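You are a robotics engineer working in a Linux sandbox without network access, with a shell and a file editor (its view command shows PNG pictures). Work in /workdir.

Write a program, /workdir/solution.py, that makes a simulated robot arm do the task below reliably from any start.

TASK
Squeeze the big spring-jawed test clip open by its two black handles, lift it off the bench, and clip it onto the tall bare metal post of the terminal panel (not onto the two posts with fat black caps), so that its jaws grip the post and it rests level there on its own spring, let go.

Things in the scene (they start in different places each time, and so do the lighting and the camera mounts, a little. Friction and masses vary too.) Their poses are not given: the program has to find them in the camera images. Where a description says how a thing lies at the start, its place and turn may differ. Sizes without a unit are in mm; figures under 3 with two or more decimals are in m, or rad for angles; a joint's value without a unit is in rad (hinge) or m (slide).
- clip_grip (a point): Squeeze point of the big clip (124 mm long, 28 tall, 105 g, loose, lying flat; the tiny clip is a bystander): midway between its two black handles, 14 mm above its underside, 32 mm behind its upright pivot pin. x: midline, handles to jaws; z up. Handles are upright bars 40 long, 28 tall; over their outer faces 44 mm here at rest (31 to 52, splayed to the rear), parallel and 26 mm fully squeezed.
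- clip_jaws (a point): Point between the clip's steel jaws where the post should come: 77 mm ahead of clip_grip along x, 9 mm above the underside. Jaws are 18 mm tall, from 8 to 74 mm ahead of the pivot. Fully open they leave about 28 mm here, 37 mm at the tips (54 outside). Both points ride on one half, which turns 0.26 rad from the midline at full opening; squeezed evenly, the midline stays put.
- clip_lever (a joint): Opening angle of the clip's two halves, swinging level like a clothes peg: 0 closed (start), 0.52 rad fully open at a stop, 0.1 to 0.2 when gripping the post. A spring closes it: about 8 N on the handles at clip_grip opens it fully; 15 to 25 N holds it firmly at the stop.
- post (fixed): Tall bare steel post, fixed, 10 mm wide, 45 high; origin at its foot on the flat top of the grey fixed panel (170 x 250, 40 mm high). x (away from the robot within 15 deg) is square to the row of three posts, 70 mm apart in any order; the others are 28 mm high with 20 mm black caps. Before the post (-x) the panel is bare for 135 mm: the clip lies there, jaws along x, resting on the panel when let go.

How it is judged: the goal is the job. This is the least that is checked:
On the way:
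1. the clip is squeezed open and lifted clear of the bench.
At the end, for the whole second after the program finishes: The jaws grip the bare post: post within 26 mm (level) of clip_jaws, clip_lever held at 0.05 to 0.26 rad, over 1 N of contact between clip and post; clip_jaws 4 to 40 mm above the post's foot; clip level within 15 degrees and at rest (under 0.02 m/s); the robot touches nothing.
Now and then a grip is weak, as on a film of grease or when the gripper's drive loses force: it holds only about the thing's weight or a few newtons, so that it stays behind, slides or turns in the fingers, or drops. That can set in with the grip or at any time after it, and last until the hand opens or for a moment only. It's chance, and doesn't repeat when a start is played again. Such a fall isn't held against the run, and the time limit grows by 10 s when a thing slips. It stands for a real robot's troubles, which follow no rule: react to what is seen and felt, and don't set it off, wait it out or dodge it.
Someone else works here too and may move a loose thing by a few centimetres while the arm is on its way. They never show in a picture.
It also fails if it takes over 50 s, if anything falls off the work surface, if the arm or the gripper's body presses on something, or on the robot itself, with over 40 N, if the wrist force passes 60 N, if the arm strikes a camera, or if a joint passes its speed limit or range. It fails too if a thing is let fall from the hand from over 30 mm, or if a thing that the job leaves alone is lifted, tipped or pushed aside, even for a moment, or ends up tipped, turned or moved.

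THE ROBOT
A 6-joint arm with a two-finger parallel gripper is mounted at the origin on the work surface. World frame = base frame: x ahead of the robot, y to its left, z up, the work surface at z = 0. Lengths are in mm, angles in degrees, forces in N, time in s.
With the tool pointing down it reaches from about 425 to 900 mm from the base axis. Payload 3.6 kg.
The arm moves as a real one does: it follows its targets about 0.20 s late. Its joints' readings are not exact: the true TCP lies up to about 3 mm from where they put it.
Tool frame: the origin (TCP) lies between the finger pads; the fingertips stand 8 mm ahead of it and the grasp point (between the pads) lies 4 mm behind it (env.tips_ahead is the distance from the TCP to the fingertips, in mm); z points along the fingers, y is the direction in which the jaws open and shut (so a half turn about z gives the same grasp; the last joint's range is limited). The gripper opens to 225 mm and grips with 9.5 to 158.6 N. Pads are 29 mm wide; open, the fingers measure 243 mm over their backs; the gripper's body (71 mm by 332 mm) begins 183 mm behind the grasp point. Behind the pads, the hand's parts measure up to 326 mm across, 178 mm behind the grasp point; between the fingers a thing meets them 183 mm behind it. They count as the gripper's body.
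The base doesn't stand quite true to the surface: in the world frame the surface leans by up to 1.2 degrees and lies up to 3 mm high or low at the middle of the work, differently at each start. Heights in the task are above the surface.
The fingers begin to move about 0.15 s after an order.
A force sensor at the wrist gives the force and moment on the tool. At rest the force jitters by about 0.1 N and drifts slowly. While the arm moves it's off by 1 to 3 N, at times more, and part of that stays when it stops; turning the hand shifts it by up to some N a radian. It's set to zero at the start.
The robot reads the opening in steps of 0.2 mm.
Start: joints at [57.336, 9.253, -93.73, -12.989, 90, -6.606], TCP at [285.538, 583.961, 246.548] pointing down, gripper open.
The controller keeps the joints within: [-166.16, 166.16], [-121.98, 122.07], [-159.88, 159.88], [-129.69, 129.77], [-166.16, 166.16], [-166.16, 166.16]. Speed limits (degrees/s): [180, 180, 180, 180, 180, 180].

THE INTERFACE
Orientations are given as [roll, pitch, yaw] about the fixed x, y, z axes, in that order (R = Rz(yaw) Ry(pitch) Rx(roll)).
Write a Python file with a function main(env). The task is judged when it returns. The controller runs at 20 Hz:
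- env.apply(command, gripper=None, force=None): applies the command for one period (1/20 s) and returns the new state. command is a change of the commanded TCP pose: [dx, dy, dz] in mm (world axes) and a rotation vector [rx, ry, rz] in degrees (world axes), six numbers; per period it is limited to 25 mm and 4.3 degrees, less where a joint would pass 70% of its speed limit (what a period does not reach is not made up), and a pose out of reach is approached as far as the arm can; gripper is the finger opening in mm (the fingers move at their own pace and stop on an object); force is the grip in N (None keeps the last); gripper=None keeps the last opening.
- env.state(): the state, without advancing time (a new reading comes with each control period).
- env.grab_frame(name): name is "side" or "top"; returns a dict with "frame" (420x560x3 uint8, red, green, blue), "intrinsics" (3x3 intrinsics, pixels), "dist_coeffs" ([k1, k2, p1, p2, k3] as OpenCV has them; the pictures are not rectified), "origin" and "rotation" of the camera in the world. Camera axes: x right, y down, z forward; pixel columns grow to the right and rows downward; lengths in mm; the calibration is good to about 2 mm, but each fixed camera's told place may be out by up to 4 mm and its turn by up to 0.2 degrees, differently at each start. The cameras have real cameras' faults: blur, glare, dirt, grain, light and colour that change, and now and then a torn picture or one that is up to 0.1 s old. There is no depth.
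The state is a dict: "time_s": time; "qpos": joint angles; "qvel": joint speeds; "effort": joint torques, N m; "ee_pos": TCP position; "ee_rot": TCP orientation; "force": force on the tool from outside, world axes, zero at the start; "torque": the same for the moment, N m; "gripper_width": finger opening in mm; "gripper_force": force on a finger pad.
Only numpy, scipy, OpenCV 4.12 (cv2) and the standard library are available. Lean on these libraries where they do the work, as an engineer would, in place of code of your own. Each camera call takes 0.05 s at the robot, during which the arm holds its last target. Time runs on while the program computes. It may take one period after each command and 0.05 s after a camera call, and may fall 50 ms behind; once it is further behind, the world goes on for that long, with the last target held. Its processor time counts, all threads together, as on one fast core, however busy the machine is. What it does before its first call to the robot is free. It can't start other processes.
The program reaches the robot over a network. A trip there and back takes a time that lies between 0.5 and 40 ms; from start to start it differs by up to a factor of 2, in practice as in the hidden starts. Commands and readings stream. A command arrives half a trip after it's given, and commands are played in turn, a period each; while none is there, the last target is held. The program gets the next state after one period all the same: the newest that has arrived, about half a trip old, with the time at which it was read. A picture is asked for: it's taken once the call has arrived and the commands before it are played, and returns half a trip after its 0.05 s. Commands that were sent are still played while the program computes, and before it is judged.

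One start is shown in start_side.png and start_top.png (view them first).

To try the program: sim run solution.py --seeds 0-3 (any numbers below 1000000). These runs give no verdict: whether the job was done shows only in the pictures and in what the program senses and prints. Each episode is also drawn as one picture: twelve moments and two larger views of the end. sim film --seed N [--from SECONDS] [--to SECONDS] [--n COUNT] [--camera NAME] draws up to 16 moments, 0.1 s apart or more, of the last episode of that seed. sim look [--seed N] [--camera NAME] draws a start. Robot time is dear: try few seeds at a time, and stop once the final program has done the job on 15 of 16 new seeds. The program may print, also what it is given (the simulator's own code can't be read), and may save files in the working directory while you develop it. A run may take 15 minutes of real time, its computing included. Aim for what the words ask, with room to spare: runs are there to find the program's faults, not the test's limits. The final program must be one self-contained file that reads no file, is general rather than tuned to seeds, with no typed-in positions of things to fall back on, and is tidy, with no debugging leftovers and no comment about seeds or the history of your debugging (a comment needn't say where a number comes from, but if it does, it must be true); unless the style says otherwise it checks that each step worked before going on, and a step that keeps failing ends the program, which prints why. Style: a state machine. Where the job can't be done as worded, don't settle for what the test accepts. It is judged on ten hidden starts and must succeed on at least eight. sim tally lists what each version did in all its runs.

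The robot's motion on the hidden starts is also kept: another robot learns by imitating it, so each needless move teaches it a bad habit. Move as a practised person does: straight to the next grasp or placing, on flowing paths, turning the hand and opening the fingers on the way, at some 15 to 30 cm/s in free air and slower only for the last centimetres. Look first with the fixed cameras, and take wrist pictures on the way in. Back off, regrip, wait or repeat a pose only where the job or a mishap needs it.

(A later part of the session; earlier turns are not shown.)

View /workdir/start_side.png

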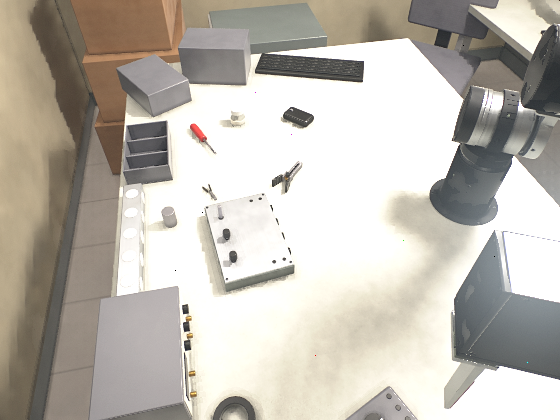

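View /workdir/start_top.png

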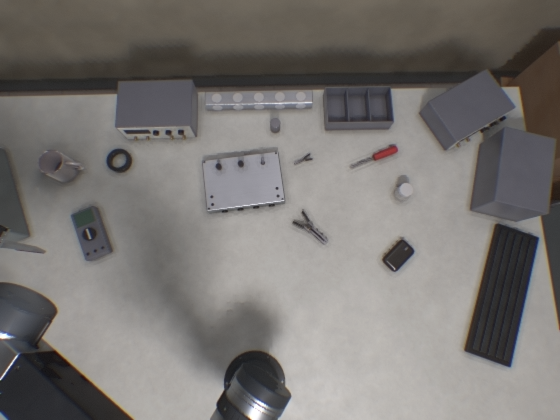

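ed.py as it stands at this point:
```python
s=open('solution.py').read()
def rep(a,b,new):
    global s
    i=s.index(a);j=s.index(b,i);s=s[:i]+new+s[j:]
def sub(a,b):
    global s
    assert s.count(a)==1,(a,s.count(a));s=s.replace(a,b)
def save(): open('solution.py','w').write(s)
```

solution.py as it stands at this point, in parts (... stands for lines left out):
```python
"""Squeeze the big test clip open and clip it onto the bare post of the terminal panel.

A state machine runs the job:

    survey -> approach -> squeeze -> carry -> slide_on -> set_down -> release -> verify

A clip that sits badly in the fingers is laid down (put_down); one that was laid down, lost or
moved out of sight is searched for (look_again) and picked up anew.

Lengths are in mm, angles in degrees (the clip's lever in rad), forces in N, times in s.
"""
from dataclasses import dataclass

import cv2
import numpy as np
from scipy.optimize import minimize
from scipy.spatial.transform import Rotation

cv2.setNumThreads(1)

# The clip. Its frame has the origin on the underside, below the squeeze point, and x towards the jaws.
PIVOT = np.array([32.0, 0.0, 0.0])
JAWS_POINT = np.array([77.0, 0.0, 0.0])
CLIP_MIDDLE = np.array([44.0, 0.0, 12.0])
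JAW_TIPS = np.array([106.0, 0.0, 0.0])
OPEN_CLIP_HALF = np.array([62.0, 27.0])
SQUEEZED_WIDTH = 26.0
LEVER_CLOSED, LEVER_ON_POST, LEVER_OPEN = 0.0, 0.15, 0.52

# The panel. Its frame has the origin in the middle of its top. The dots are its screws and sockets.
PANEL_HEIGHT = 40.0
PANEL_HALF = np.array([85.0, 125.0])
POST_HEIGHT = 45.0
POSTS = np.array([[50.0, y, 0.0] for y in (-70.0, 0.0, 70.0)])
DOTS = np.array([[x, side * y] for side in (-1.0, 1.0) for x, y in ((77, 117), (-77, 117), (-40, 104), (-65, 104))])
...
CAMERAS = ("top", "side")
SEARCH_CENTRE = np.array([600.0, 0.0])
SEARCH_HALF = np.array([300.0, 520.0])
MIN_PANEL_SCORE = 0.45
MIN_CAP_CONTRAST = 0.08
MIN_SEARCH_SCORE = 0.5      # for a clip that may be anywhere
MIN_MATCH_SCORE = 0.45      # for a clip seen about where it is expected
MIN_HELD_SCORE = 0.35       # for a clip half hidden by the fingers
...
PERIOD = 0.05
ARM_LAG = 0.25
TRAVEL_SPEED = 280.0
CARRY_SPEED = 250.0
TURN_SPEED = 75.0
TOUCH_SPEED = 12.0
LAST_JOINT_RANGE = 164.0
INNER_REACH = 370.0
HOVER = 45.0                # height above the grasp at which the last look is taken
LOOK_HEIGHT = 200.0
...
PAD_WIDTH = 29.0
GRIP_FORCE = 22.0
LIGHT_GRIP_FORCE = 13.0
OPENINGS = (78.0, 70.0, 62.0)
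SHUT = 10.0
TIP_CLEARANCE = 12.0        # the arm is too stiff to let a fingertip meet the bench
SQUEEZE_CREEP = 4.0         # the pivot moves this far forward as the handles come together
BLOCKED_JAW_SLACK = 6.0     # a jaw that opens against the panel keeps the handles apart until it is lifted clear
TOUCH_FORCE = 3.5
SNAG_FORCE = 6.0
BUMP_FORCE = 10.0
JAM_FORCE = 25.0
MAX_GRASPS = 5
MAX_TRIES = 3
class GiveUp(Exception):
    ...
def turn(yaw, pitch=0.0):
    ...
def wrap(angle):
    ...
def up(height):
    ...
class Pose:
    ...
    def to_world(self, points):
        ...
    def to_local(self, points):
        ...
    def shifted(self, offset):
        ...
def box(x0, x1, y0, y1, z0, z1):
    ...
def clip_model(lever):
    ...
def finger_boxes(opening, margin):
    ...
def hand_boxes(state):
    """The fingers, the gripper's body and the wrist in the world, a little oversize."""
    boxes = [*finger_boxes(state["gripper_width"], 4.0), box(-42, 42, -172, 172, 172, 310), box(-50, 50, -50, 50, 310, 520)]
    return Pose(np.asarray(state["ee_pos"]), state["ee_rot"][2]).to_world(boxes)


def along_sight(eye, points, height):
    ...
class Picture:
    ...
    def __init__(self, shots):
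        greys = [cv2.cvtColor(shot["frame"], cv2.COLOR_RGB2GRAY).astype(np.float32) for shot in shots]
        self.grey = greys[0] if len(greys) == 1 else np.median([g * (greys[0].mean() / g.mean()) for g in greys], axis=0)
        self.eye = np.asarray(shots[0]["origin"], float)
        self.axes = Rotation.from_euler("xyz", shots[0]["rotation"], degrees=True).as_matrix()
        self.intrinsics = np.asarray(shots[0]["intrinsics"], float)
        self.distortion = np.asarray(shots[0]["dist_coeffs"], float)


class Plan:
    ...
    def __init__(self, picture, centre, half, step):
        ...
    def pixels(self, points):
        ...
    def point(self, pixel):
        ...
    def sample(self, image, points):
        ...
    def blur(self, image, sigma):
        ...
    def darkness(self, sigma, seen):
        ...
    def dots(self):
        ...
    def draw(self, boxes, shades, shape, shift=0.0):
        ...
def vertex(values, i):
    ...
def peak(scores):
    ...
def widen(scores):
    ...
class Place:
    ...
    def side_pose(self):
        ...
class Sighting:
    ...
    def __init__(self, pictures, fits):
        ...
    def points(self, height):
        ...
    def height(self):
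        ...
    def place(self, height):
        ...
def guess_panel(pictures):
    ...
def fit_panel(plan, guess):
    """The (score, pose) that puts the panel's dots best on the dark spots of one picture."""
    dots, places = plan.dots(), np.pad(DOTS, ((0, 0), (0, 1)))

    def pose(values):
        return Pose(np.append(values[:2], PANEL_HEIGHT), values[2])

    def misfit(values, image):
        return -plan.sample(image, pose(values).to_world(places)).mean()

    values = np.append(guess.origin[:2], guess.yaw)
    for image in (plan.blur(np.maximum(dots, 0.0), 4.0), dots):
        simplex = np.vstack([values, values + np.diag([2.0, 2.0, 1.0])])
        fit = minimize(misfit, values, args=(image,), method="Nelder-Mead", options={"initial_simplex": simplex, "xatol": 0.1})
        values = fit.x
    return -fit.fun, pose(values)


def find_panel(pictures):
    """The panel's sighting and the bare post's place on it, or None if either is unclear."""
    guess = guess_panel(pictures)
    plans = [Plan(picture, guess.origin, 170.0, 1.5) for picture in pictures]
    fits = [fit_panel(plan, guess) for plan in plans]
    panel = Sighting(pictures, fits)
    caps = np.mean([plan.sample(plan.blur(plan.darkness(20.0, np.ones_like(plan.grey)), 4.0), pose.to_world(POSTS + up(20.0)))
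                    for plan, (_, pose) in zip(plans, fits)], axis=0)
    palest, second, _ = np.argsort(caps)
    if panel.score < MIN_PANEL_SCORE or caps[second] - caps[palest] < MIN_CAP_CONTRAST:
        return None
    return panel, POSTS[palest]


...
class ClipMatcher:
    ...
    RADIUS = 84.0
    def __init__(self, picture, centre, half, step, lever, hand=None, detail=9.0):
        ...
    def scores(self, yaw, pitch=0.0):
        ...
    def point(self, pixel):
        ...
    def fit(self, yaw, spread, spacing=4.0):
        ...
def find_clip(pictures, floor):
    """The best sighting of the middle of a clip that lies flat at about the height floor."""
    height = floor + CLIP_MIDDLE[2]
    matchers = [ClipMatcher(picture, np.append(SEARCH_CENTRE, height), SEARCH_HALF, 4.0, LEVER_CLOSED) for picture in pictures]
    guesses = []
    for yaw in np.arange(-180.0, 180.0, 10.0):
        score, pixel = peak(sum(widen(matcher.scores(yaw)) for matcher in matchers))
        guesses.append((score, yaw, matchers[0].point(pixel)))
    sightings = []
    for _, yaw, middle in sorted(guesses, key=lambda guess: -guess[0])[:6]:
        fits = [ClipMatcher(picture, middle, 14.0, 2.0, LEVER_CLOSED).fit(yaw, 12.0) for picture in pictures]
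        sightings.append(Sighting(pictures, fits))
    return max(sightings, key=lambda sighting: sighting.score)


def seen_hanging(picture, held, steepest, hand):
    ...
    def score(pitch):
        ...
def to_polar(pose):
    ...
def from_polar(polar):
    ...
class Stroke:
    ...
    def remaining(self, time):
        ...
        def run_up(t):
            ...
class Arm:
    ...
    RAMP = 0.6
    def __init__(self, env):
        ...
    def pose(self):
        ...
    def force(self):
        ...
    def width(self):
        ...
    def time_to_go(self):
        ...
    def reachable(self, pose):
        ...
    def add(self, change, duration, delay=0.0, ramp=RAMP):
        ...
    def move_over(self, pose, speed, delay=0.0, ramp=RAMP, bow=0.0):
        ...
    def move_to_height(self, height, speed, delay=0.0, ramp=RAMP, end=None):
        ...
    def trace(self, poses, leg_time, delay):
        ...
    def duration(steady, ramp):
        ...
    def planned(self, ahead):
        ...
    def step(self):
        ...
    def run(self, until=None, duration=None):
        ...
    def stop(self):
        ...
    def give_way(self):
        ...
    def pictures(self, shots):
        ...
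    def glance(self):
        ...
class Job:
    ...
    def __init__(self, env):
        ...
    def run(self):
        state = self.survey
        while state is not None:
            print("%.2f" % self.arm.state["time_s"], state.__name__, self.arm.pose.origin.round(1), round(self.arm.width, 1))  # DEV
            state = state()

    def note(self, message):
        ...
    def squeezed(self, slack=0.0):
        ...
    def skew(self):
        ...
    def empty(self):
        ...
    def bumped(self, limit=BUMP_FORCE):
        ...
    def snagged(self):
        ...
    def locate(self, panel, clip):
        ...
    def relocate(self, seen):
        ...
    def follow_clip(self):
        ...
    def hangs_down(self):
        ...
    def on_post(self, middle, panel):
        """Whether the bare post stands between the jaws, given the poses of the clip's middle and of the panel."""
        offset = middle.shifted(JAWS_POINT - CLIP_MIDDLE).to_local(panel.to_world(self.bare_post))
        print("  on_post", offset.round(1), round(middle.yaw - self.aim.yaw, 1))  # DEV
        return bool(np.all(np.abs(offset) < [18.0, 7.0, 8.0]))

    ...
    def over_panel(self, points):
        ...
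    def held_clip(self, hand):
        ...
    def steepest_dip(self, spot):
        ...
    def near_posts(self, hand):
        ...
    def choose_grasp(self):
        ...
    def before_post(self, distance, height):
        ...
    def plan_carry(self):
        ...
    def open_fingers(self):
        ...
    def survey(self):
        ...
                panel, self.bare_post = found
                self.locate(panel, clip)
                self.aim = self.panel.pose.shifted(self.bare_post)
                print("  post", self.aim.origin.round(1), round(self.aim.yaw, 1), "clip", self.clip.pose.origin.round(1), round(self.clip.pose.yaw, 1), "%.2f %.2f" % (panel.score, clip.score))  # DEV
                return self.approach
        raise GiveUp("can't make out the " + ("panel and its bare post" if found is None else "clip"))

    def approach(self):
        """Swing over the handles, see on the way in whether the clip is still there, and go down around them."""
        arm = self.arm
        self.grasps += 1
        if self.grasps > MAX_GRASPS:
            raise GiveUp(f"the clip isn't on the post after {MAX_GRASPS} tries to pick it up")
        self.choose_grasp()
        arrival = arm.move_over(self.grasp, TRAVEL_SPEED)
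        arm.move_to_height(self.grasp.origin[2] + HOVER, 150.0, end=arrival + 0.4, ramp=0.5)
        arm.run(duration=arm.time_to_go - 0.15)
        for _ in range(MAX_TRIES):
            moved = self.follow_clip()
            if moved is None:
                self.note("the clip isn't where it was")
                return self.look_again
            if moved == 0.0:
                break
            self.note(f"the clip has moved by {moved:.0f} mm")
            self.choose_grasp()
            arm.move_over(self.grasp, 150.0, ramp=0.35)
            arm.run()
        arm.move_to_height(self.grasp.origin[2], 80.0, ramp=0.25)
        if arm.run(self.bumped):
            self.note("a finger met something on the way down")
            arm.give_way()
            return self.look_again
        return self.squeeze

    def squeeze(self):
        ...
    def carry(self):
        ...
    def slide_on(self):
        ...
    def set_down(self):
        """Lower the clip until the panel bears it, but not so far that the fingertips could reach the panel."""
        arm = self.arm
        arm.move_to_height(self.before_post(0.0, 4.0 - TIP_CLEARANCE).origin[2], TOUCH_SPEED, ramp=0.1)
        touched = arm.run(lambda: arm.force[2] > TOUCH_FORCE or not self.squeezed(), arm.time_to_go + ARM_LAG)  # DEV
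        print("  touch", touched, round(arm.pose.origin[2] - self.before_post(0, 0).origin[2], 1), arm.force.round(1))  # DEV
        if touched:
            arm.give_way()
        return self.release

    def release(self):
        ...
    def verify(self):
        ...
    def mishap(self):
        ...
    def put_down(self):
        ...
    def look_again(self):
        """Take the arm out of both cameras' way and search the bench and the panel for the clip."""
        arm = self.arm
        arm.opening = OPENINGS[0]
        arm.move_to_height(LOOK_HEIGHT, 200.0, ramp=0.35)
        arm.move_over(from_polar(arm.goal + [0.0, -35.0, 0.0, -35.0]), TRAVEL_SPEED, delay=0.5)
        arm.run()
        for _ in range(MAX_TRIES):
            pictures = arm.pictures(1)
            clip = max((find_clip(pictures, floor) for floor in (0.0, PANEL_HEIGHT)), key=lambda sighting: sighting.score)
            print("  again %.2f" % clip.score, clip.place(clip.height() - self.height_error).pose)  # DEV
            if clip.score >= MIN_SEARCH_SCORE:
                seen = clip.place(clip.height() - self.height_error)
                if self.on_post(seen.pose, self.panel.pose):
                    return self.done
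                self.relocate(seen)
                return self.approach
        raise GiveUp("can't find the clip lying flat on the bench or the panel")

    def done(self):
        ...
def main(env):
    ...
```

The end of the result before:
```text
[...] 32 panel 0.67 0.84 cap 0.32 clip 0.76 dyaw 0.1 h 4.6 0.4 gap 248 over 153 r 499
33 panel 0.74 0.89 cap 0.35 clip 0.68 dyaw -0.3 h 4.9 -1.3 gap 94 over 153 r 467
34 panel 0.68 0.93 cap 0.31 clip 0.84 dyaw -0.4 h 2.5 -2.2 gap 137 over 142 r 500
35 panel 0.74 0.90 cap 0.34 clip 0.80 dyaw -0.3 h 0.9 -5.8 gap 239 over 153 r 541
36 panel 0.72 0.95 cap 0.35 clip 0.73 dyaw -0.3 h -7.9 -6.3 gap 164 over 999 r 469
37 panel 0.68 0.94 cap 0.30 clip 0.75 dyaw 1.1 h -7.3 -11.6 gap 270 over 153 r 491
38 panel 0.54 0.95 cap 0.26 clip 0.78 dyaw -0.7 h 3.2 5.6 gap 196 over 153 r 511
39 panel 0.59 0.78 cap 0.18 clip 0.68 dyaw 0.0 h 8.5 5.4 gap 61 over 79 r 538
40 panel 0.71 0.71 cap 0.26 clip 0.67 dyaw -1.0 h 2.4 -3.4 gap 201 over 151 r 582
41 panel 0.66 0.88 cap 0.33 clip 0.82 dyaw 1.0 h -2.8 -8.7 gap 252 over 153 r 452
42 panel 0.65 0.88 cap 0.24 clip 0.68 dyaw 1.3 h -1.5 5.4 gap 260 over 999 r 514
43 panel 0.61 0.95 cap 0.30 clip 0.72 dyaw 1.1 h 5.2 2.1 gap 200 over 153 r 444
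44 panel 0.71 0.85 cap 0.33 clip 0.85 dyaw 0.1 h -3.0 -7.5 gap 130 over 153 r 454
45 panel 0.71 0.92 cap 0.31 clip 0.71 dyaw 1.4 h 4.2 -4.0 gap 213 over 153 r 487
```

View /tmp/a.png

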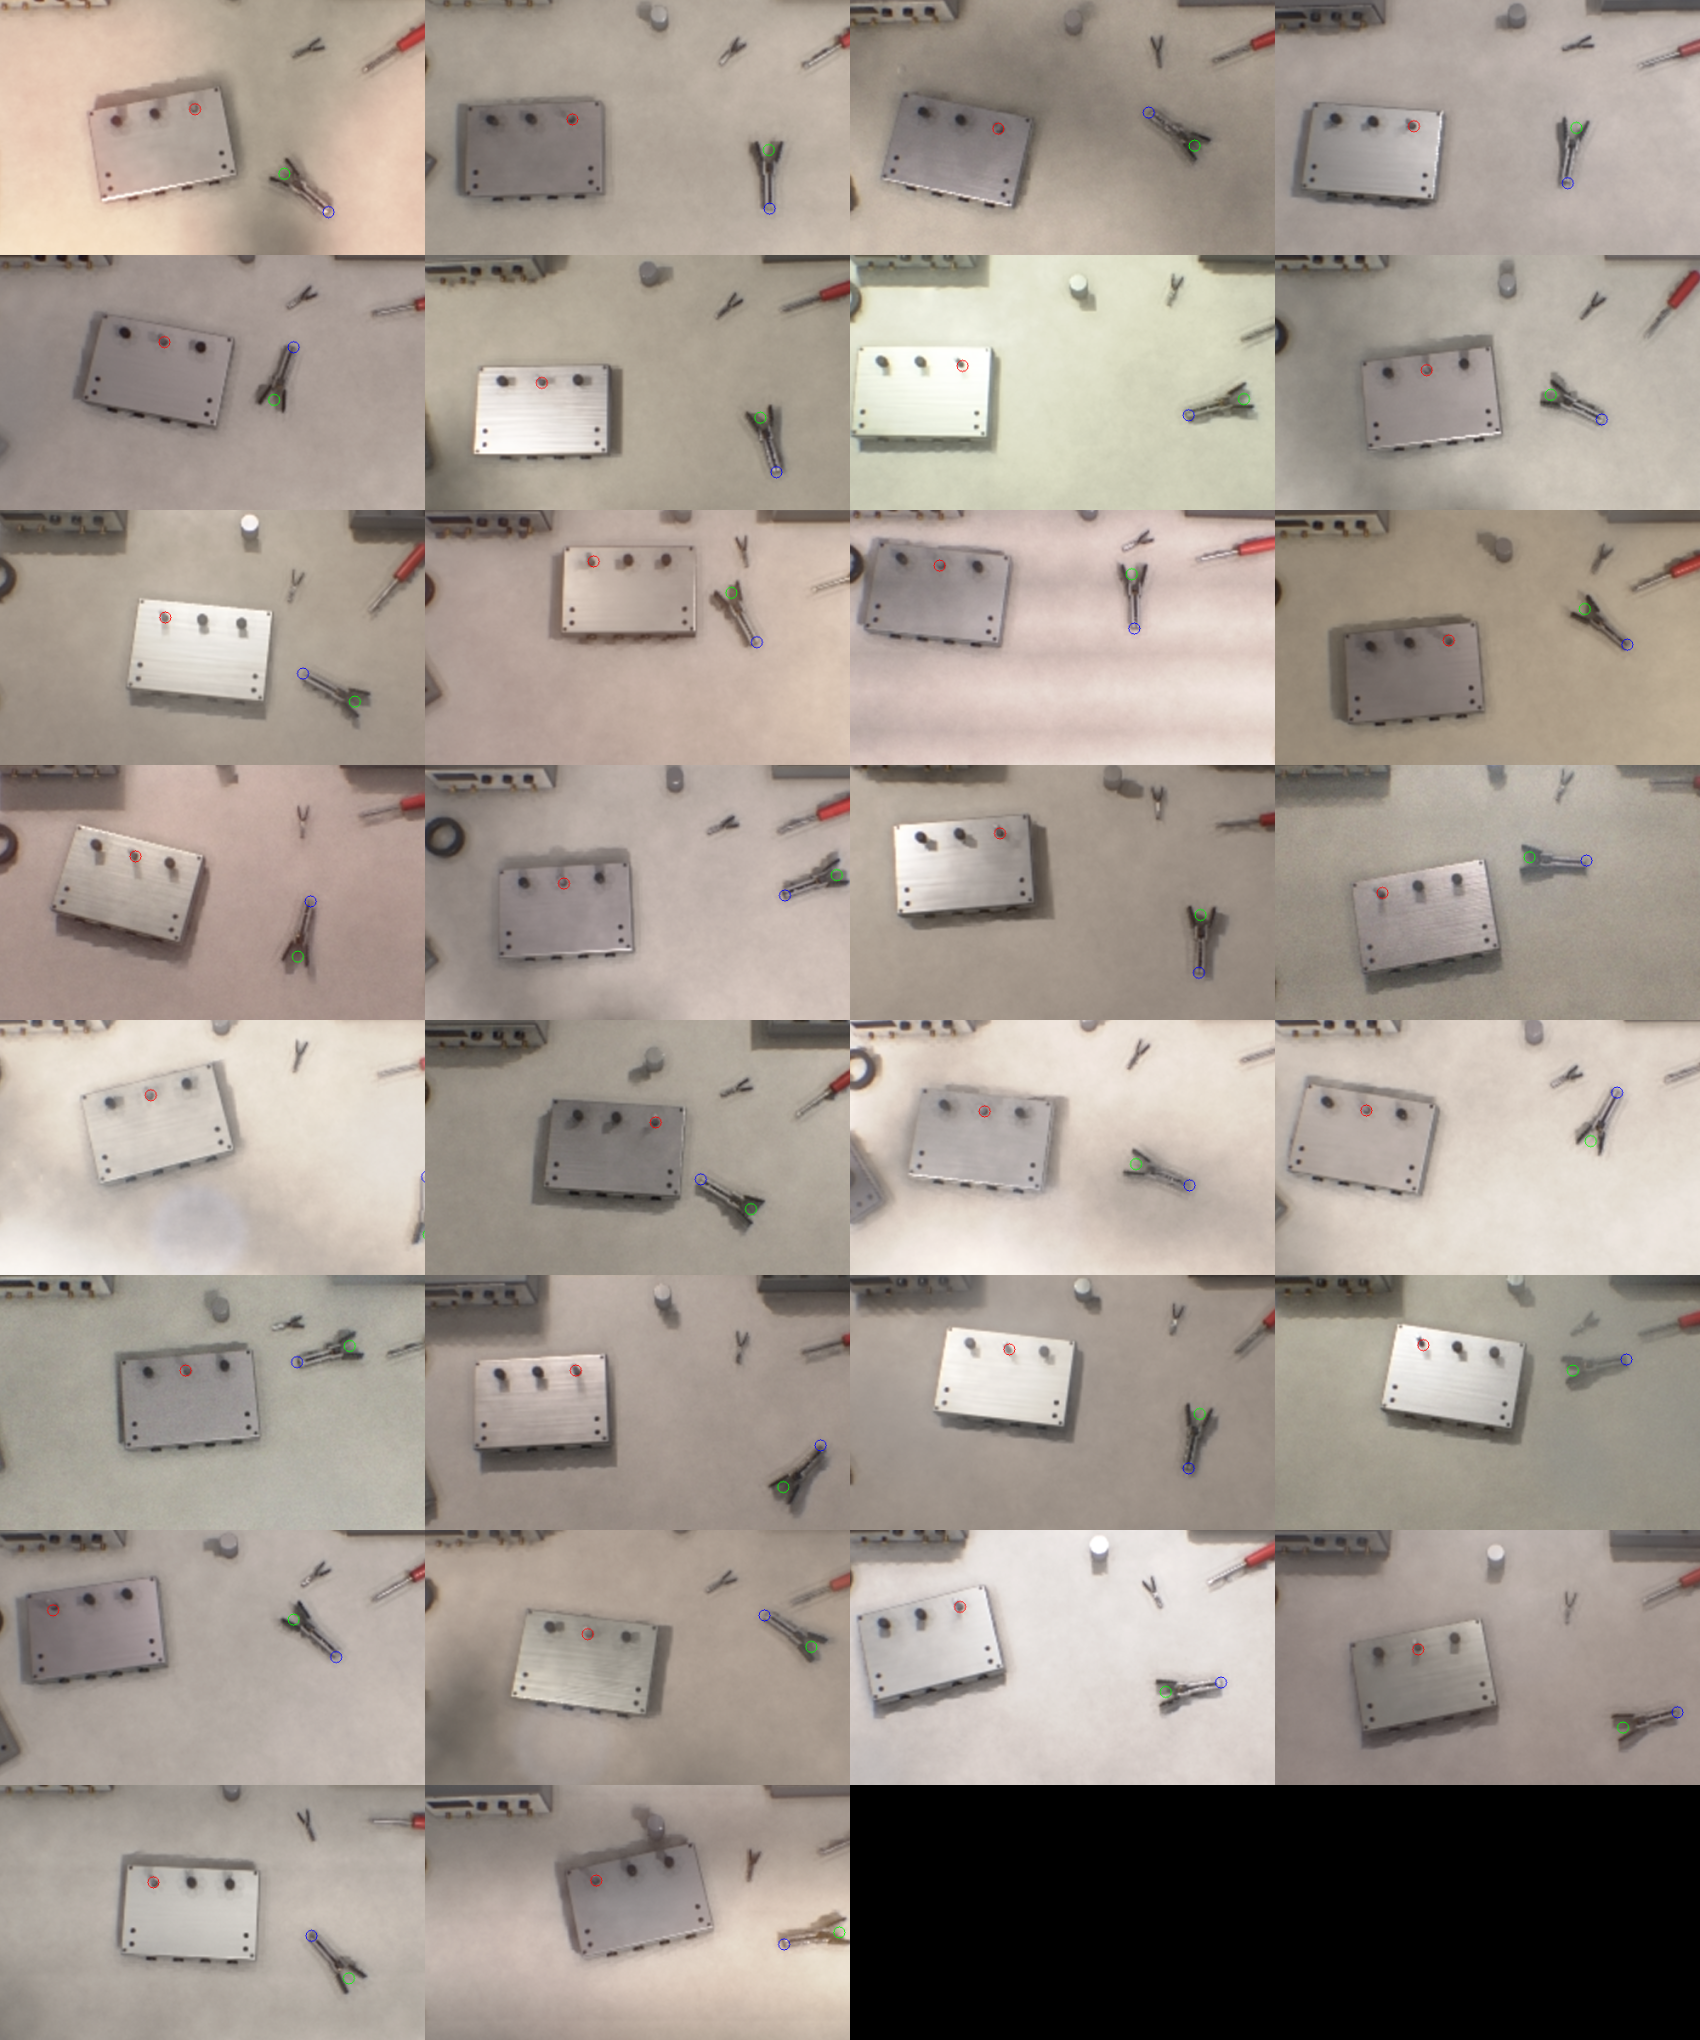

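```bash
cd /workdir; python3 - <<'E'
from ed import *
sub("[18.0, 7.0, 8.0]","[15.0, 7.0, 8.0]")
sub('''            if moved is None:
                self.note("the clip isn't where it was")
                return self.look_again
            if moved == 0.0:
                break
''','''            if moved is None and not just_searched:
                self.note("the clip can't be seen where it was")
                return self.look_again
            if not moved:
                break
''')
sub("    def approach(self):\n        \"\"\"Swing over the handles, see on the way in whether the clip is still there, and go down around them.\"\"\"",
'''    def approach(self, just_searched=False):
        """Swing over the handles, see on the way in whether the clip is still there, and go down around them.

        Right after a search the clip's place is trusted if the hand hides it.
        """''')
sub('''                self.relocate(seen)
                return self.approach
''','''                self.relocate(seen)
                return partial(self.approach, just_searched=True)
''')
sub("from dataclasses import dataclass\n","from dataclasses import dataclass\nfrom functools import partial\n")
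sub('''        touched = arm.run(lambda: arm.force[2] > TOUCH_FORCE or not self.squeezed(), arm.time_to_go + ARM_LAG)  # DEV
''','''        touched = arm.run(lambda: arm.force[2] > TOUCH_FORCE or not self.squeezed(), arm.time_to_go + ARM_LAG)
''')
sub("state.__name__","getattr(state,'__name__','approach2')")
save()
E
cp solution.py solution_dev.py; grep -v "# DEV" solution_dev.py > solution.py; sed -n '/^class Arm/,$p' solution.py; awk 'length>120' solution.py | wc -l
```

```text
class Arm:
    """Moves the downward hand along sums of overlapping strokes, which gives flowing paths around the base."""

    RAMP = 0.6

    def __init__(self, env):
        self.env, self.state = env, env.state()
        self.target, self.goal = self.pose, to_polar(self.pose)
        self.strokes, self.clock = [], 0.0
        self.opening, self.grip = None, GRIP_FORCE
        self.side_offset = Pose(np.zeros(3), self.state["qpos"][0]).to_local(self.pose.origin)[1]

    @property
    def pose(self):
        return Pose(np.asarray(self.state["ee_pos"], float), self.state["ee_rot"][2])

    @property
    def force(self):
        return np.asarray(self.state["force"], float)

    @property
    def width(self):
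        return self.state["gripper_width"]

    @property
    def time_to_go(self):
        return max((stroke.start + stroke.duration - self.clock for stroke in self.strokes), default=0.0)

    def reachable(self, pose):
        """The pose with the nearest yaw that the last joint allows, counted so as to turn within its range."""
        radius, bearing, _, yaw = to_polar(pose)
        first_joint = bearing - np.degrees(np.arcsin(self.side_offset / radius))
        return Pose(pose.origin, first_joint - np.clip(wrap(first_joint - yaw), -LAST_JOINT_RANGE, LAST_JOINT_RANGE))

    def add(self, change, duration, delay=0.0, ramp=RAMP):
        self.strokes.append(Stroke(change, self.clock + delay, duration, ramp))
        self.goal = self.goal + change
        return delay + duration

    def move_over(self, pose, speed, delay=0.0, ramp=RAMP, bow=0.0):
        """Plan a level move and turn, bowed towards the base by about bow; returns how long from now it ends."""
        change = (to_polar(self.reachable(pose)) - self.goal) * [1, 1, 0, 1]
        length = np.hypot(abs(change[0]) + 2 * bow, np.radians(change[1]) * (self.goal[0] + max(change[0], 0.0)))
        steady = max(length / speed, abs(change[3]) / TURN_SPEED, abs(change[3] - change[1]) / (1.5 * TURN_SPEED))
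        duration = self.duration(steady, ramp)
        if bow:
            self.add(np.array([-bow, 0.0, 0.0, 0.0]), 0.6 * duration, delay, duration)
            self.add(np.array([bow, 0.0, 0.0, 0.0]), 0.5 * duration, delay + 0.6 * duration, duration)
        return self.add(change, duration, delay, ramp)

    def move_to_height(self, height, speed, delay=0.0, ramp=RAMP, end=None):
        """Plan a vertical move that starts after delay, or later so as to finish at end; returns when it ends."""
        change = height - self.goal[2]
        duration = self.duration(abs(change) / speed, ramp)
        if end is not None:
            delay = max(delay, end - duration)
        return self.add(np.array([0.0, 0.0, change, 0.0]), duration, delay, ramp)

    def trace(self, poses, leg_time, delay):
        """Plan one flowing move past a row of poses."""
        for i, pose in enumerate(poses):
            self.add(to_polar(self.reachable(pose)) - self.goal, 2 * leg_time, delay + i * leg_time, leg_time)

    @staticmethod
    def duration(steady, ramp):
        """The time for a stroke that would take steady without ramps; short strokes get short ramps."""
        return max(steady + ramp if steady > ramp else 2 * np.sqrt(steady * ramp), 2 * PERIOD)

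    def planned(self, ahead):
        """The target's pose this long from now."""
        return from_polar(self.goal - sum(stroke.remaining(self.clock + ahead) for stroke in self.strokes))

    def step(self):
        target = self.planned(PERIOD)
        command = [*(target.origin - self.target.origin), 0.0, 0.0, target.yaw - self.target.yaw]
        self.state = self.env.apply(command, gripper=self.opening, force=self.grip)
        self.target, self.clock = target, self.clock + PERIOD
        self.strokes = [stroke for stroke in self.strokes if self.clock < stroke.start + stroke.duration]

    def run(self, until=None, duration=None):
        """Play the strokes, to their end or for a given time; True if until() broke it off."""
        for _ in range(int(np.ceil((self.time_to_go if duration is None else duration) / PERIOD - 1e-6))):
            self.step()
            if until is not None and until():
                return True
        return False

    def stop(self):
        self.strokes, self.goal = [], to_polar(self.target)

    def give_way(self):
        """Stop, and draw the target back to where the hand is, so that it presses no further."""
        self.stop()
        change = to_polar(self.pose) - self.goal
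        self.add(change * [1, 1, 1, 0], 2 * PERIOD)

    def pictures(self, shots):
        frames = [[self.env.grab_frame(name) for name in CAMERAS] for _ in range(shots)]
        return [Picture(camera) for camera in zip(*frames)]

    def glance(self):
        """One picture from the side camera, which sees under the hand."""
        picture = Picture([self.env.grab_frame("side")])
        self.state = self.env.state()
        return picture


# ---------------------------------------------------------------- the job

class Job:
    """Each state is a method that returns the next state, or None when the job is done."""

    def __init__(self, env):
        self.arm = Arm(env)
        self.clip_in_hand = np.array([SQUEEZE_CREEP, 0.0, -TIP_CLEARANCE - env.tips_ahead])
        self.panel = None           # Place of the panel
        self.bare_post = None       # the bare post's foot in the panel's frame
        self.aim = None             # Pose of that foot in the world, corrected by touch
        self.clip = None            # Place of the loose clip's middle
        self.bench_points = None    # points on the bench under the clip's first place and under the panel
        self.height_error = 0.0     # how much too high the two cameras see things
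        self.grasp = None           # Pose of the hand at the handles
        self.misfit = 0.0           # the clip's turn against that pose, where the last joint's range ends
        self.grasps = 0

    def run(self):
        state = self.survey
        while state is not None:
            state = state()

    def note(self, message):
        print(f"{self.arm.state['time_s']:.1f} s: {message}")

    # ------------------------------------------------------------ what is felt

    def squeezed(self, slack=0.0):
        return -2.0 < self.arm.width - SQUEEZED_WIDTH < 2.0 + slack + PAD_WIDTH * np.sin(np.radians(abs(self.misfit)))

    def skew(self):
        """The clip's turn against the hand: what friction has kept of the misfit, which holds the fingers apart."""
        felt = np.degrees(np.arcsin(np.clip((self.arm.width - SQUEEZED_WIDTH) / PAD_WIDTH, 0.0, 1.0)))
        return np.clip(self.misfit, -felt, felt)

    def empty(self):
        return self.arm.width < SHUT + 2.0

    def bumped(self, limit=BUMP_FORCE):
        return np.linalg.norm(self.arm.force) > limit

    def snagged(self):
        return max(np.hypot(*self.arm.force[:2]), self.arm.force[2]) > SNAG_FORCE

    # ------------------------------------------------------------ what is seen

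    def locate(self, panel, clip):
        """Place the panel and the clip. The cameras tell the bench's slope well, but hardly its height."""
        under_panel, under_clip = panel.height() - PANEL_HEIGHT, clip.height() - CLIP_MIDDLE[2]
        mean = (under_panel + under_clip) / 2
        level, rise = 0.15 * mean, np.clip(0.8 * (under_panel - mean), -4.5, 4.5)
        self.height_error = mean - level
        self.panel = panel.place(level + rise + PANEL_HEIGHT)
        self.clip = clip.place(level - rise + CLIP_MIDDLE[2])
        self.bench_points = self.clip.pose.origin - up(CLIP_MIDDLE[2]), self.panel.pose.origin - up(PANEL_HEIGHT)

    def relocate(self, seen):
        """Take over the place of a clip seen anew, with the known height of the bench or panel under its handles."""
        self.clip = seen
        handles = self.clip.pose.to_world(-CLIP_MIDDLE)
        first, second = self.bench_points
        share = np.clip((handles - first) @ (second - first) / np.sum((second - first) ** 2), 0.0, 1.0)
        on_panel = handles[2] > 0.7 * PANEL_HEIGHT or self.over_panel(handles)
        floor = self.panel.pose.origin[2] if on_panel else first[2] + share * (second - first)[2]
        self.clip.pose.origin[2] = floor + CLIP_MIDDLE[2]

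    def follow_clip(self):
        """Update the loose clip's place from the side camera; returns how far it has moved, None if unseen."""
        was = self.clip.side_pose
        for _ in range(MAX_TRIES):
            matcher = ClipMatcher(self.arm.glance(), was.origin, 70.0, 2.5, LEVER_CLOSED, hand_boxes(self.arm.state))
            score, now = matcher.fit(was.yaw, 36.0, 6.0)
            if score >= MIN_MATCH_SCORE:
                moved = np.linalg.norm(now.origin - was.origin) + abs(np.radians(now.yaw - was.yaw)) * CLIP_MIDDLE[0]
                if moved < 5.0:
                    return 0.0
                self.clip.pose = Pose(now.origin - self.clip.side_error, now.yaw)
                return moved
        return None

    def hangs_down(self):
        """Look whether the lifted clip has turned in the fingers.

        Not over the panel, where the hand hides it and where it can only dip a little, which setting it down undoes.
        """
        if self.over_panel(self.clip.pose.origin):
            return False
        picture = self.arm.glance()
        held = self.held_clip(self.arm.pose)
        return seen_hanging(picture, held, self.steepest_dip(self.grasp), hand_boxes(self.arm.state))

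    def on_post(self, middle, panel):
        """Whether the bare post stands between the jaws, given the poses of the clip's middle and of the panel."""
        offset = middle.shifted(JAWS_POINT - CLIP_MIDDLE).to_local(panel.to_world(self.bare_post))
        return bool(np.all(np.abs(offset) < [15.0, 7.0, 8.0]))

    # ------------------------------------------------------------ where to go

    def over_panel(self, points):
        return bool(np.any(np.all(np.abs(self.panel.pose.to_local(points)[..., :2]) < PANEL_HALF, axis=-1)))

    def held_clip(self, hand):
        return Pose(hand.origin, hand.yaw + self.skew()).shifted(self.clip_in_hand)

    def steepest_dip(self, spot):
        """How far the jaws can hang before they meet the surface that the clip lies on with the hand at spot."""
        ahead, _, below = self.clip_in_hand + JAW_TIPS
        room = self.arm.pose.origin[2] - spot.origin[2] - below
        return np.degrees(np.arcsin(min(room / np.hypot(ahead, below), 1.0)) + np.arctan2(below, ahead))

    def near_posts(self, hand):
        """Whether the clip, held with the hand at this pose, lies over a post or close beside one."""
        posts = self.held_clip(hand).shifted(CLIP_MIDDLE).to_local(self.panel.pose.to_world(POSTS))[:, :2]
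        return np.linalg.norm(np.maximum(np.abs(posts) - OPEN_CLIP_HALF, 0.0), axis=1).min() < 24.0

    def choose_grasp(self):
        """Set the hand's pose at the handles, and the widest opening that keeps the fingers off the panel."""
        self.grasp = self.arm.reachable(self.clip.pose.shifted(-CLIP_MIDDLE - up(self.clip_in_hand[2])))
        self.misfit = wrap(self.clip.pose.yaw - self.grasp.yaw)
        on_bench = self.grasp.origin[2] < self.panel.pose.origin[2]
        for opening in OPENINGS:
            if not (on_bench and self.over_panel(self.grasp.to_world(finger_boxes(opening, 3.0)))):
                self.arm.opening = opening
                return
        raise GiveUp("the clip lies too close to the panel for a finger to get at its handle")

    def before_post(self, distance, height):
        """The hand's pose that holds the clip this far short of its place on the post, and this high."""
        origin = self.aim.to_world([-distance, 0.0, height] - JAWS_POINT - self.clip_in_hand)
        return Pose(origin, self.aim.yaw - self.skew())

    def plan_carry(self):
        """Plan a low way around the front of the posts, or else one over them; returns when lift and move end."""
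        arm = self.arm
        lined_up = self.before_post(62.0, 24.0)
        for bow in (0.0, 20.0, 45.0, 70.0, 100.0, 130.0):
            lifted = arm.move_to_height(lined_up.origin[2], 160.0, ramp=0.3)
            arrived = arm.move_over(lined_up, CARRY_SPEED, delay=0.45, bow=bow)
            way = [arm.planned(time) for time in np.arange(0.0, arrived, 0.1)]
            if not any(self.near_posts(hand) or np.hypot(*hand.origin[:2]) < INNER_REACH for hand in way):
                return lifted, arrived
            arm.stop()
        lifted = arm.move_to_height(self.before_post(0.0, POST_HEIGHT + 12.0).origin[2], 160.0, ramp=0.3)
        return lifted, arm.move_over(lined_up, CARRY_SPEED, delay=lifted - 0.25)

    def open_fingers(self):
        self.arm.opening = OPENINGS[0]
        if not self.arm.run(lambda: self.arm.width > OPENINGS[-1], 2.0):
            raise GiveUp("the fingers don't open")

    # ------------------------------------------------------------ states

    def survey(self):
        for _ in range(MAX_TRIES):
            pictures = self.arm.pictures(3)
            found, clip = find_panel(pictures), find_clip(pictures, 0.0)
            if found is not None and clip.score >= MIN_SEARCH_SCORE:
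                panel, self.bare_post = found
                self.locate(panel, clip)
                self.aim = self.panel.pose.shifted(self.bare_post)
                return self.approach
        raise GiveUp("can't make out the " + ("panel and its bare post" if found is None else "clip"))

    def approach(self, just_searched=False):
        """Swing over the handles, see on the way in whether the clip is still there, and go down around them.

        Right after a search the clip's place is trusted if the hand hides it.
        """
        arm = self.arm
        self.grasps += 1
        if self.grasps > MAX_GRASPS:
            raise GiveUp(f"the clip isn't on the post after {MAX_GRASPS} tries to pick it up")
        self.choose_grasp()
        arrival = arm.move_over(self.grasp, TRAVEL_SPEED)
        arm.move_to_height(self.grasp.origin[2] + HOVER, 150.0, end=arrival + 0.4, ramp=0.5)
        arm.run(duration=arm.time_to_go - 0.15)
        for _ in range(MAX_TRIES):
            moved = self.follow_clip()
            if moved is None and not just_searched:
                self.note("the clip can't be seen where it was")
                return self.look_again
            if not moved:
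                break
            self.note(f"the clip has moved by {moved:.0f} mm")
            self.choose_grasp()
            arm.move_over(self.grasp, 150.0, ramp=0.35)
            arm.run()
        arm.move_to_height(self.grasp.origin[2], 80.0, ramp=0.25)
        if arm.run(self.bumped):
            self.note("a finger met something on the way down")
            arm.give_way()
            return self.look_again
        return self.squeeze

    def squeeze(self):
        arm = self.arm
        arm.opening, arm.grip = SHUT, GRIP_FORCE
        if arm.run(lambda: self.squeezed(BLOCKED_JAW_SLACK) and arm.state["gripper_force"] > 0.7 * GRIP_FORCE, 1.1):
            return self.carry
        self.note(f"the handles aren't firmly squeezed: the fingers stand at {arm.width:.0f} mm")
        self.open_fingers()
        return self.approach

    def carry(self):
        """Lift the clip, look whether it stays level in the fingers, and bring it in line with the bare post."""
        arm = self.arm
        lifted, arrived = self.plan_carry()
        if (arm.run(lambda: self.bumped(JAM_FORCE) or not self.squeezed(BLOCKED_JAW_SLACK), lifted)
                or self.hangs_down()
                or arm.run(lambda: self.bumped() or not self.squeezed(), arrived - lifted - 0.4)):
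            return self.mishap
        return self.slide_on

    def slide_on(self):
        """Swoop down and forward so that the open jaws pass either side of the post."""
        arm = self.arm
        clearance = 8.0
        for _ in range(MAX_TRIES):
            goal = self.before_post(0.0, clearance)
            lowered = arm.move_to_height(goal.origin[2], 90.0, ramp=0.4)
            arm.move_over(goal, 70.0, delay=max(lowered - 0.7, 0.0), ramp=0.35)
            if not arm.run(lambda: self.snagged() or not self.squeezed()):
                return self.set_down
            push, twist = arm.force @ turn(goal.yaw), arm.state["torque"][2]
            from_below = push[2] > np.hypot(*push[:2])
            arm.give_way()
            if not self.squeezed() or (from_below and arm.pose.origin[2] > goal.origin[2] + 8.0):
                break
            if from_below:
                self.note("the clip brushes the panel")
                clearance += 6.0
                continue
            self.note("a jaw met the post")
            head_on = -push[0] > abs(push[1])
            self.aim = self.aim.shifted([0.0, np.copysign(16.0 if head_on else 7.0, twist), 0.0])
            arm.move_over(arm.pose.shifted([-15.0, 0.0, 0.0]), 70.0, ramp=0.2)
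            arm.move_over(self.before_post(45.0, clearance), 70.0, delay=0.3, ramp=0.3)
            arm.run()
        return self.mishap

    def set_down(self):
        """Lower the clip until the panel bears it, but not so far that the fingertips could reach the panel."""
        arm = self.arm
        arm.move_to_height(self.before_post(0.0, 4.0 - TIP_CLEARANCE).origin[2], TOUCH_SPEED, ramp=0.1)
        touched = arm.run(lambda: arm.force[2] > TOUCH_FORCE or not self.squeezed(), arm.time_to_go + ARM_LAG)
        if touched:
            arm.give_way()
        return self.release

    def release(self):
        """Let the spring close the jaws, and draw the hand up and back, out of the side camera's way."""
        arm = self.arm
        self.open_fingers()
        arm.move_to_height(arm.goal[2] + 100.0, 170.0, ramp=0.35)
        arm.move_over(arm.pose.shifted([-35.0, 0.0, 0.0]), 100.0, delay=0.35, ramp=0.3)
        arm.run(duration=arm.time_to_go + 0.1)
        return self.verify

    def verify(self):
        expected = self.panel.side_pose.shifted(self.bare_post - JAWS_POINT + CLIP_MIDDLE)
        for _ in range(MAX_TRIES):
            matcher = ClipMatcher(self.arm.glance(), expected.origin, 35.0, 2.0, LEVER_ON_POST, hand_boxes(self.arm.state))
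            score, middle = matcher.fit(expected.yaw, 24.0)
            if score >= MIN_MATCH_SCORE and self.on_post(middle, self.panel.side_pose):
                return self.done
        self.note("the clip can't be seen on the post")
        return self.look_again

    def mishap(self):
        """Something has gone wrong with the held clip: stop, and find out whether it is still in the fingers."""
        arm = self.arm
        if self.bumped():
            arm.give_way()
        else:
            arm.stop()
        arm.run(self.empty, ARM_LAG + 0.1)
        if self.empty():
            self.note("the clip has slipped out of the fingers")
            return self.look_again
        self.note("the clip has shifted in the fingers")
        return self.put_down

    def put_down(self):
        """Lay the clip before the post or back where it was, in an arc about the jaws' tips in case they hang down."""
        arm = self.arm
        at_panel = abs(self.panel.pose.to_local(arm.pose.origin)[1]) < PANEL_HALF[1] - 10.0
        spot = self.before_post(55.0, 0.0) if at_panel else self.grasp
        tips, dip = self.clip_in_hand + JAW_TIPS, self.steepest_dip(spot)
        arc = [spot.shifted(tips - turn(0.0, pitch) @ tips) for pitch in np.linspace(dip, 6.0, 5)]
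        arrived = arm.move_over(arc[0], 150.0, ramp=0.35)
        arm.trace(arc[1:], 0.1 + dip / 250.0, delay=max(arrived - 0.15, 0.0))
        stopped = arm.run(lambda: self.bumped() or self.empty(), arm.time_to_go - 0.15)
        if not stopped:
            arm.grip = LIGHT_GRIP_FORCE
            arm.move_to_height(spot.origin[2], 20.0, ramp=0.15)
            stopped = arm.run(lambda: self.snagged() or self.empty(), arm.time_to_go + 0.1)
        if stopped:
            arm.give_way()
        self.open_fingers()
        if np.linalg.norm(arm.pose.origin - spot.origin) > 20.0:
            return self.look_again
        self.clip.pose = spot.shifted(self.clip_in_hand + CLIP_MIDDLE)
        return self.approach

    def look_again(self):
        """Take the arm out of both cameras' way and search the bench and the panel for the clip."""
        arm = self.arm
        arm.opening = OPENINGS[0]
        arm.move_to_height(LOOK_HEIGHT, 200.0, ramp=0.35)
        arm.move_over(from_polar(arm.goal + [0.0, -35.0, 0.0, -35.0]), TRAVEL_SPEED, delay=0.5)
        arm.run()
        for _ in range(MAX_TRIES):
            pictures = arm.pictures(1)
            clip = max((find_clip(pictures, floor) for floor in (0.0, PANEL_HEIGHT)), key=lambda sighting: sighting.score)
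            if clip.score >= MIN_SEARCH_SCORE:
                seen = clip.place(clip.height() - self.height_error)
                if self.on_post(seen.pose, self.panel.pose):
                    return self.done
                self.relocate(seen)
                return partial(self.approach, just_searched=True)
        raise GiveUp("can't find the clip lying flat on the bench or the panel")

    def done(self):
        self.note("the clip is on the post")


def main(env):
    try:
        Job(env).run()
    except GiveUp as reason:
        print(f"Giving up: {reason}")
7
```

```bash
cd /workdir; python3 - <<'E'
from ed import *
sub('''        change = to_polar(self.pose) - self.goal
        self.add(change * [1, 1, 1, 0], 2 * PERIOD)''','''        behind = np.linalg.norm(self.pose.origin - self.target.origin)
        self.add((to_polar(self.pose) - self.goal) * [1, 1, 1, 0], max(2 * PERIOD, 2 * behind / TRAVEL_SPEED))''')
sub('''        arm.run(self.empty, ARM_LAG + 0.1)''','''        arm.run(self.empty, max(arm.time_to_go, ARM_LAG) + 0.1)''')
sub('''        stopped = arm.run(lambda: self.bumped() or self.empty(), arm.time_to_go - 0.15)
''','''        stopped = (arm.run(lambda: self.bumped(JAM_FORCE) or self.empty(), arrived)
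                   or arm.run(lambda: self.bumped() or self.empty(), arm.time_to_go - 0.15))
''')
sub('''    def open_fingers(self):
        self.arm.opening = OPENINGS[0]
        if not self.arm.run(lambda: self.arm.width > OPENINGS[-1], 2.0):''','''    def open_fingers(self, opening):
        self.arm.opening = opening
        if not self.arm.run(lambda: self.arm.width > HANDLES_WIDTH + 6.0, 2.0):''')
sub('''mm")
        self.open_fingers()''','''mm")
        self.open_fingers(self.opening)''')
sub('''        self.open_fingers()
        arm.move_to_height''','''        self.open_fingers(OPENINGS[0])
        arm.move_to_height''')
sub("self.open_fingers()","self.open_fingers(self.opening)")
sub("self.arm.opening = opening\n                return","self.arm.opening = self.opening = opening\n                return")
sub("        self.misfit = 0.0 ","        self.opening = None         # the fingers' opening there\n        self.misfit = 0.0 ")
sub("# the clip's turn against that pose, where","# the clip's turn against the hand there, where")
sub("SQUEEZED_WIDTH = 26.0\n","HANDLES_WIDTH, SQUEEZED_WIDTH = 52.0, 26.0\n")
sub('''        touched = arm.run(lambda: arm.force[2] > TOUCH_FORCE or not self.squeezed(), arm.time_to_go + ARM_LAG)
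        if touched:
            arm.give_way()
''','''        if arm.run(lambda: arm.force[2] > TOUCH_FORCE or not self.squeezed(), arm.time_to_go + ARM_LAG):
            arm.give_way()
        else:
            self.note("as low as is safe without feeling the panel")
''')
sub('''    survey -> approach -> squeeze -> carry -> slide_on -> set_down -> release -> verify

A clip that sits badly in the fingers is laid down (put_down); one that was laid down, lost or
moved out of sight is searched for (look_again) and picked up anew.''','''    survey -> approach -> squeeze -> carry -> slide_on -> set_down -> release -> verify -> done

Trouble with the held clip leads to mishap. If the clip is still in the fingers it is laid down
(put_down); if it is lost, or not where it should be, it is searched for (look_again). Either way
it is picked up anew.''')
sub('''    boxes = [*finger_boxes(state["gripper_width"], 4.0), box(-42, 42, -172, 172, 172, 310), box(-50, 50, -50, 50, 310, 520)]
''','''    body, wrist = box(-42, 42, -172, 172, 172, 310), box(-50, 50, -50, 50, 310, 520)
    boxes = [*finger_boxes(state["gripper_width"], 4.0), body, wrist]
''')
sub('''        self.grey = greys[0] if len(greys) == 1 else np.median([g * (greys[0].mean() / g.mean()) for g in greys], axis=0)
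''','''        self.grey = greys[0]
        if len(greys) > 1:
            self.grey = np.median([grey * (greys[0].mean() / grey.mean()) for grey in greys], axis=0)
''')
sub('''        simplex = np.vstack([values, values + np.diag([2.0, 2.0, 1.0])])
        fit = minimize(misfit, values, args=(image,), method="Nelder-Mead", options={"initial_simplex": simplex, "xatol": 0.1})''',
'''        options = {"initial_simplex": np.vstack([values, values + np.diag([2.0, 2.0, 1.0])]), "xatol": 0.1}
        fit = minimize(misfit, values, args=(image,), method="Nelder-Mead", options=options)''')
rep("    caps = np.mean(","    palest,","    caps = np.mean([post_darkness(plan, pose) for plan, (_, pose) in zip(plans, fits)], axis=0)\n")
sub('''def find_panel(''','''def post_darkness(plan, panel):
    """How dark each of the three posts looks at the height of the caps."""
    darkness = plan.blur(plan.darkness(20.0, np.ones_like(plan.grey)), 4.0)
    return plan.sample(darkness, panel.to_world(POSTS + up(20.0)))


def find_panel(''')
sub('''    matchers = [ClipMatcher(picture, np.append(SEARCH_CENTRE, height), SEARCH_HALF, 4.0, LEVER_CLOSED) for picture in pictures]''','''    centre = np.append(SEARCH_CENTRE, height)
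    matchers = [ClipMatcher(picture, centre, SEARCH_HALF, 4.0, LEVER_CLOSED) for picture in pictures]''')
sub('''    height = floor + CLIP_MIDDLE[2]
    centre = np.append(SEARCH_CENTRE, height)''','''    centre = np.append(SEARCH_CENTRE, floor + CLIP_MIDDLE[2])''')
sub('''            matcher = ClipMatcher(self.arm.glance(), expected.origin, 35.0, 2.0, LEVER_ON_POST, hand_boxes(self.arm.state))''','''            picture = self.arm.glance()
            matcher = ClipMatcher(picture, expected.origin, 35.0, 2.0, LEVER_ON_POST, hand_boxes(self.arm.state))''')
sub('''            matcher = ClipMatcher(self.arm.glance(), was.origin''','''            picture = self.arm.glance()
            matcher = ClipMatcher(picture, was.origin''')
sub('''            clip = max((find_clip(pictures, floor) for floor in (0.0, PANEL_HEIGHT)), key=lambda sighting: sighting.score)''','''            sightings = [find_clip(pictures, floor) for floor in (0.0, PANEL_HEIGHT)]
            clip = max(sightings, key=lambda sighting: sighting.score)''')
save()
E
awk 'length>120' solution.py; sed -n 1,75p solution.py; sim run solution.py --seeds 200-207
```

```text
"""Squeeze the big test clip open and clip it onto the bare post of the terminal panel.

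A state machine runs the job:

    survey -> approach -> squeeze -> carry -> slide_on -> set_down -> release -> verify -> done

Trouble with the held clip leads to mishap. If the clip is still in the fingers it is laid down
(put_down); if it is lost, or not where it should be, it is searched for (look_again). Either way
it is picked up anew.

Lengths are in mm, angles in degrees (the clip's lever in rad), forces in N, times in s.
"""
from dataclasses import dataclass
from functools import partial

import cv2
import numpy as np
from scipy.optimize import minimize
from scipy.spatial.transform import Rotation

cv2.setNumThreads(1)

# The clip. Its frame has the origin on the underside, below the squeeze point, and x towards the jaws.
PIVOT = np.array([32.0, 0.0, 0.0])
JAWS_POINT = np.array([77.0, 0.0, 0.0])
CLIP_MIDDLE = np.array([44.0, 0.0, 12.0])
JAW_TIPS = np.array([106.0, 0.0, 0.0])
OPEN_CLIP_HALF = np.array([62.0, 27.0])
HANDLES_WIDTH, SQUEEZED_WIDTH = 52.0, 26.0
LEVER_CLOSED, LEVER_ON_POST, LEVER_OPEN = 0.0, 0.15, 0.52

# The panel. Its frame has the origin in the middle of its top. The dots are its screws and sockets.
PANEL_HEIGHT = 40.0
PANEL_HALF = np.array([85.0, 125.0])
POST_HEIGHT = 45.0
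POSTS = np.array([[50.0, y, 0.0] for y in (-70.0, 0.0, 70.0)])
DOTS = np.array([[x, side * y] for side in (-1.0, 1.0) for x, y in ((77, 117), (-77, 117), (-40, 104), (-65, 104))])

# Seeing.
CAMERAS = ("top", "side")
SEARCH_CENTRE = np.array([600.0, 0.0])
SEARCH_HALF = np.array([300.0, 520.0])
MIN_PANEL_SCORE = 0.45
MIN_CAP_CONTRAST = 0.08
MIN_SEARCH_SCORE = 0.5      # for a clip that may be anywhere
MIN_MATCH_SCORE = 0.45      # for a clip seen about where it is expected
MIN_HELD_SCORE = 0.35       # for a clip half hidden by the fingers

# Moving.
PERIOD = 0.05
ARM_LAG = 0.25
TRAVEL_SPEED = 280.0
CARRY_SPEED = 250.0
TURN_SPEED = 75.0
TOUCH_SPEED = 12.0
LAST_JOINT_RANGE = 164.0
INNER_REACH = 370.0
HOVER = 45.0                # height above the grasp at which the last look is taken
LOOK_HEIGHT = 200.0

# Gripping.
PAD_WIDTH = 29.0
GRIP_FORCE = 22.0
LIGHT_GRIP_FORCE = 13.0
OPENINGS = (78.0, 70.0, 62.0)
SHUT = 10.0
TIP_CLEARANCE = 12.0        # the arm is too stiff to let a fingertip meet the bench
SQUEEZE_CREEP = 4.0         # the pivot moves this far forward as the handles come together
BLOCKED_JAW_SLACK = 6.0     # a jaw that opens against the panel keeps the handles apart until it is lifted clear
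TOUCH_FORCE = 3.5
SNAG_FORCE = 6.0
BUMP_FORCE = 10.0
JAM_FORCE = 25.0

MAX_GRASPS = 5
seed 200: ran (15.6 s, 0.19 s of it while the program computed)
  peaks (forces smoothed over 0.04 s; joint_speed as a share of its limit): {'wrist_N': 20.44, 'joint_speed': 0.33}
  printed:
    14.3 s: the clip is on the post
seed 201: ran (14.66 s, 0.2 s of it while the program computed)
  peaks (forces smoothed over 0.04 s; joint_speed as a share of its limit): {'wrist_N': 19.68, 'joint_speed': 0.31}
  printed:
    13.3 s: the clip is on the post
seed 202: ran (14.32 s, 0.19 s of it while the program computed)
  peaks (forces smoothed over 0.04 s; joint_speed as a share of its limit): {'wrist_N': 16.89, 'joint_speed': 0.37}
  printed:
    13.0 s: the clip is on the post
seed 203: ran (13.92 s, 0.19 s of it while the program computed)
  peaks (forces smoothed over 0.04 s; joint_speed as a share of its limit): {'wrist_N': 18.8, 'joint_speed': 0.21}; upsets: ['clip was moved 23 mm at 4.4 s']
  printed:
    5.1 s: the clip has moved by 24 mm
    12.6 s: the clip is on the post
seed 204: ran (15.92 s, 0.2 s of it while the program computed)
  peaks (forces smoothed over 0.04 s; joint_speed as a share of its limit): {'wrist_N': 17.05, 'joint_speed': 0.19}
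  printed:
    14.6 s: the clip is on the post
seed 205: ran (15.13 s, 0.21 s of it while the program computed)
  peaks (forces smoothed over 0.04 s; joint_speed as a share of its limit): {'wrist_N': 13.53, 'joint_speed': 0.31}; upsets: ['clip was moved 21 mm at 4.5 s']
  printed:
    5.4 s: the clip has moved by 22 mm
    13.8 s: the clip is on the post
seed 206: ran (14.95 s, 0.23 s of it while the program computed)
  peaks (forces smoothed over 0.04 s; joint_speed as a share of its limit): {'wrist_N': 16.21, 'joint_speed': 0.25}; upsets: ['clip was moved 22 mm at 4.3 s']
  printed:
    5.1 s: the clip has moved by 24 mm
    13.6 s: the clip is on the post
seed 207: ran (16.52 s, 0.17 s of it while the program computed)
  peaks (forces smoothed over 0.04 s; joint_speed as a share of its limit): {'wrist_N': 15.72, 'joint_speed': 0.28}; upsets: ['clip was moved 16 mm at 4.5 s']
  printed:
    5.7 s: the clip has moved by 18 mm
    15.2 s: the clip is on the post
seed 200 drawn, picture: /workdir/pics/film_107_200.png
seed 201 drawn, picture: /workdir/pics/film_107_201.png
seed 202 drawn, picture: /workdir/pics/film_107_202.png
seed 203 drawn, picture: /workdir/pics/film_107_203.png
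seed 204 drawn, picture: /workdir/pics/film_107_204.png
seed 205 drawn, picture: /workdir/pics/film_107_205.png
seed 206 drawn, picture: /workdir/pics/film_107_206.png
seed 207 drawn, picture: /workdir/pics/film_107_207.png
8 run
```

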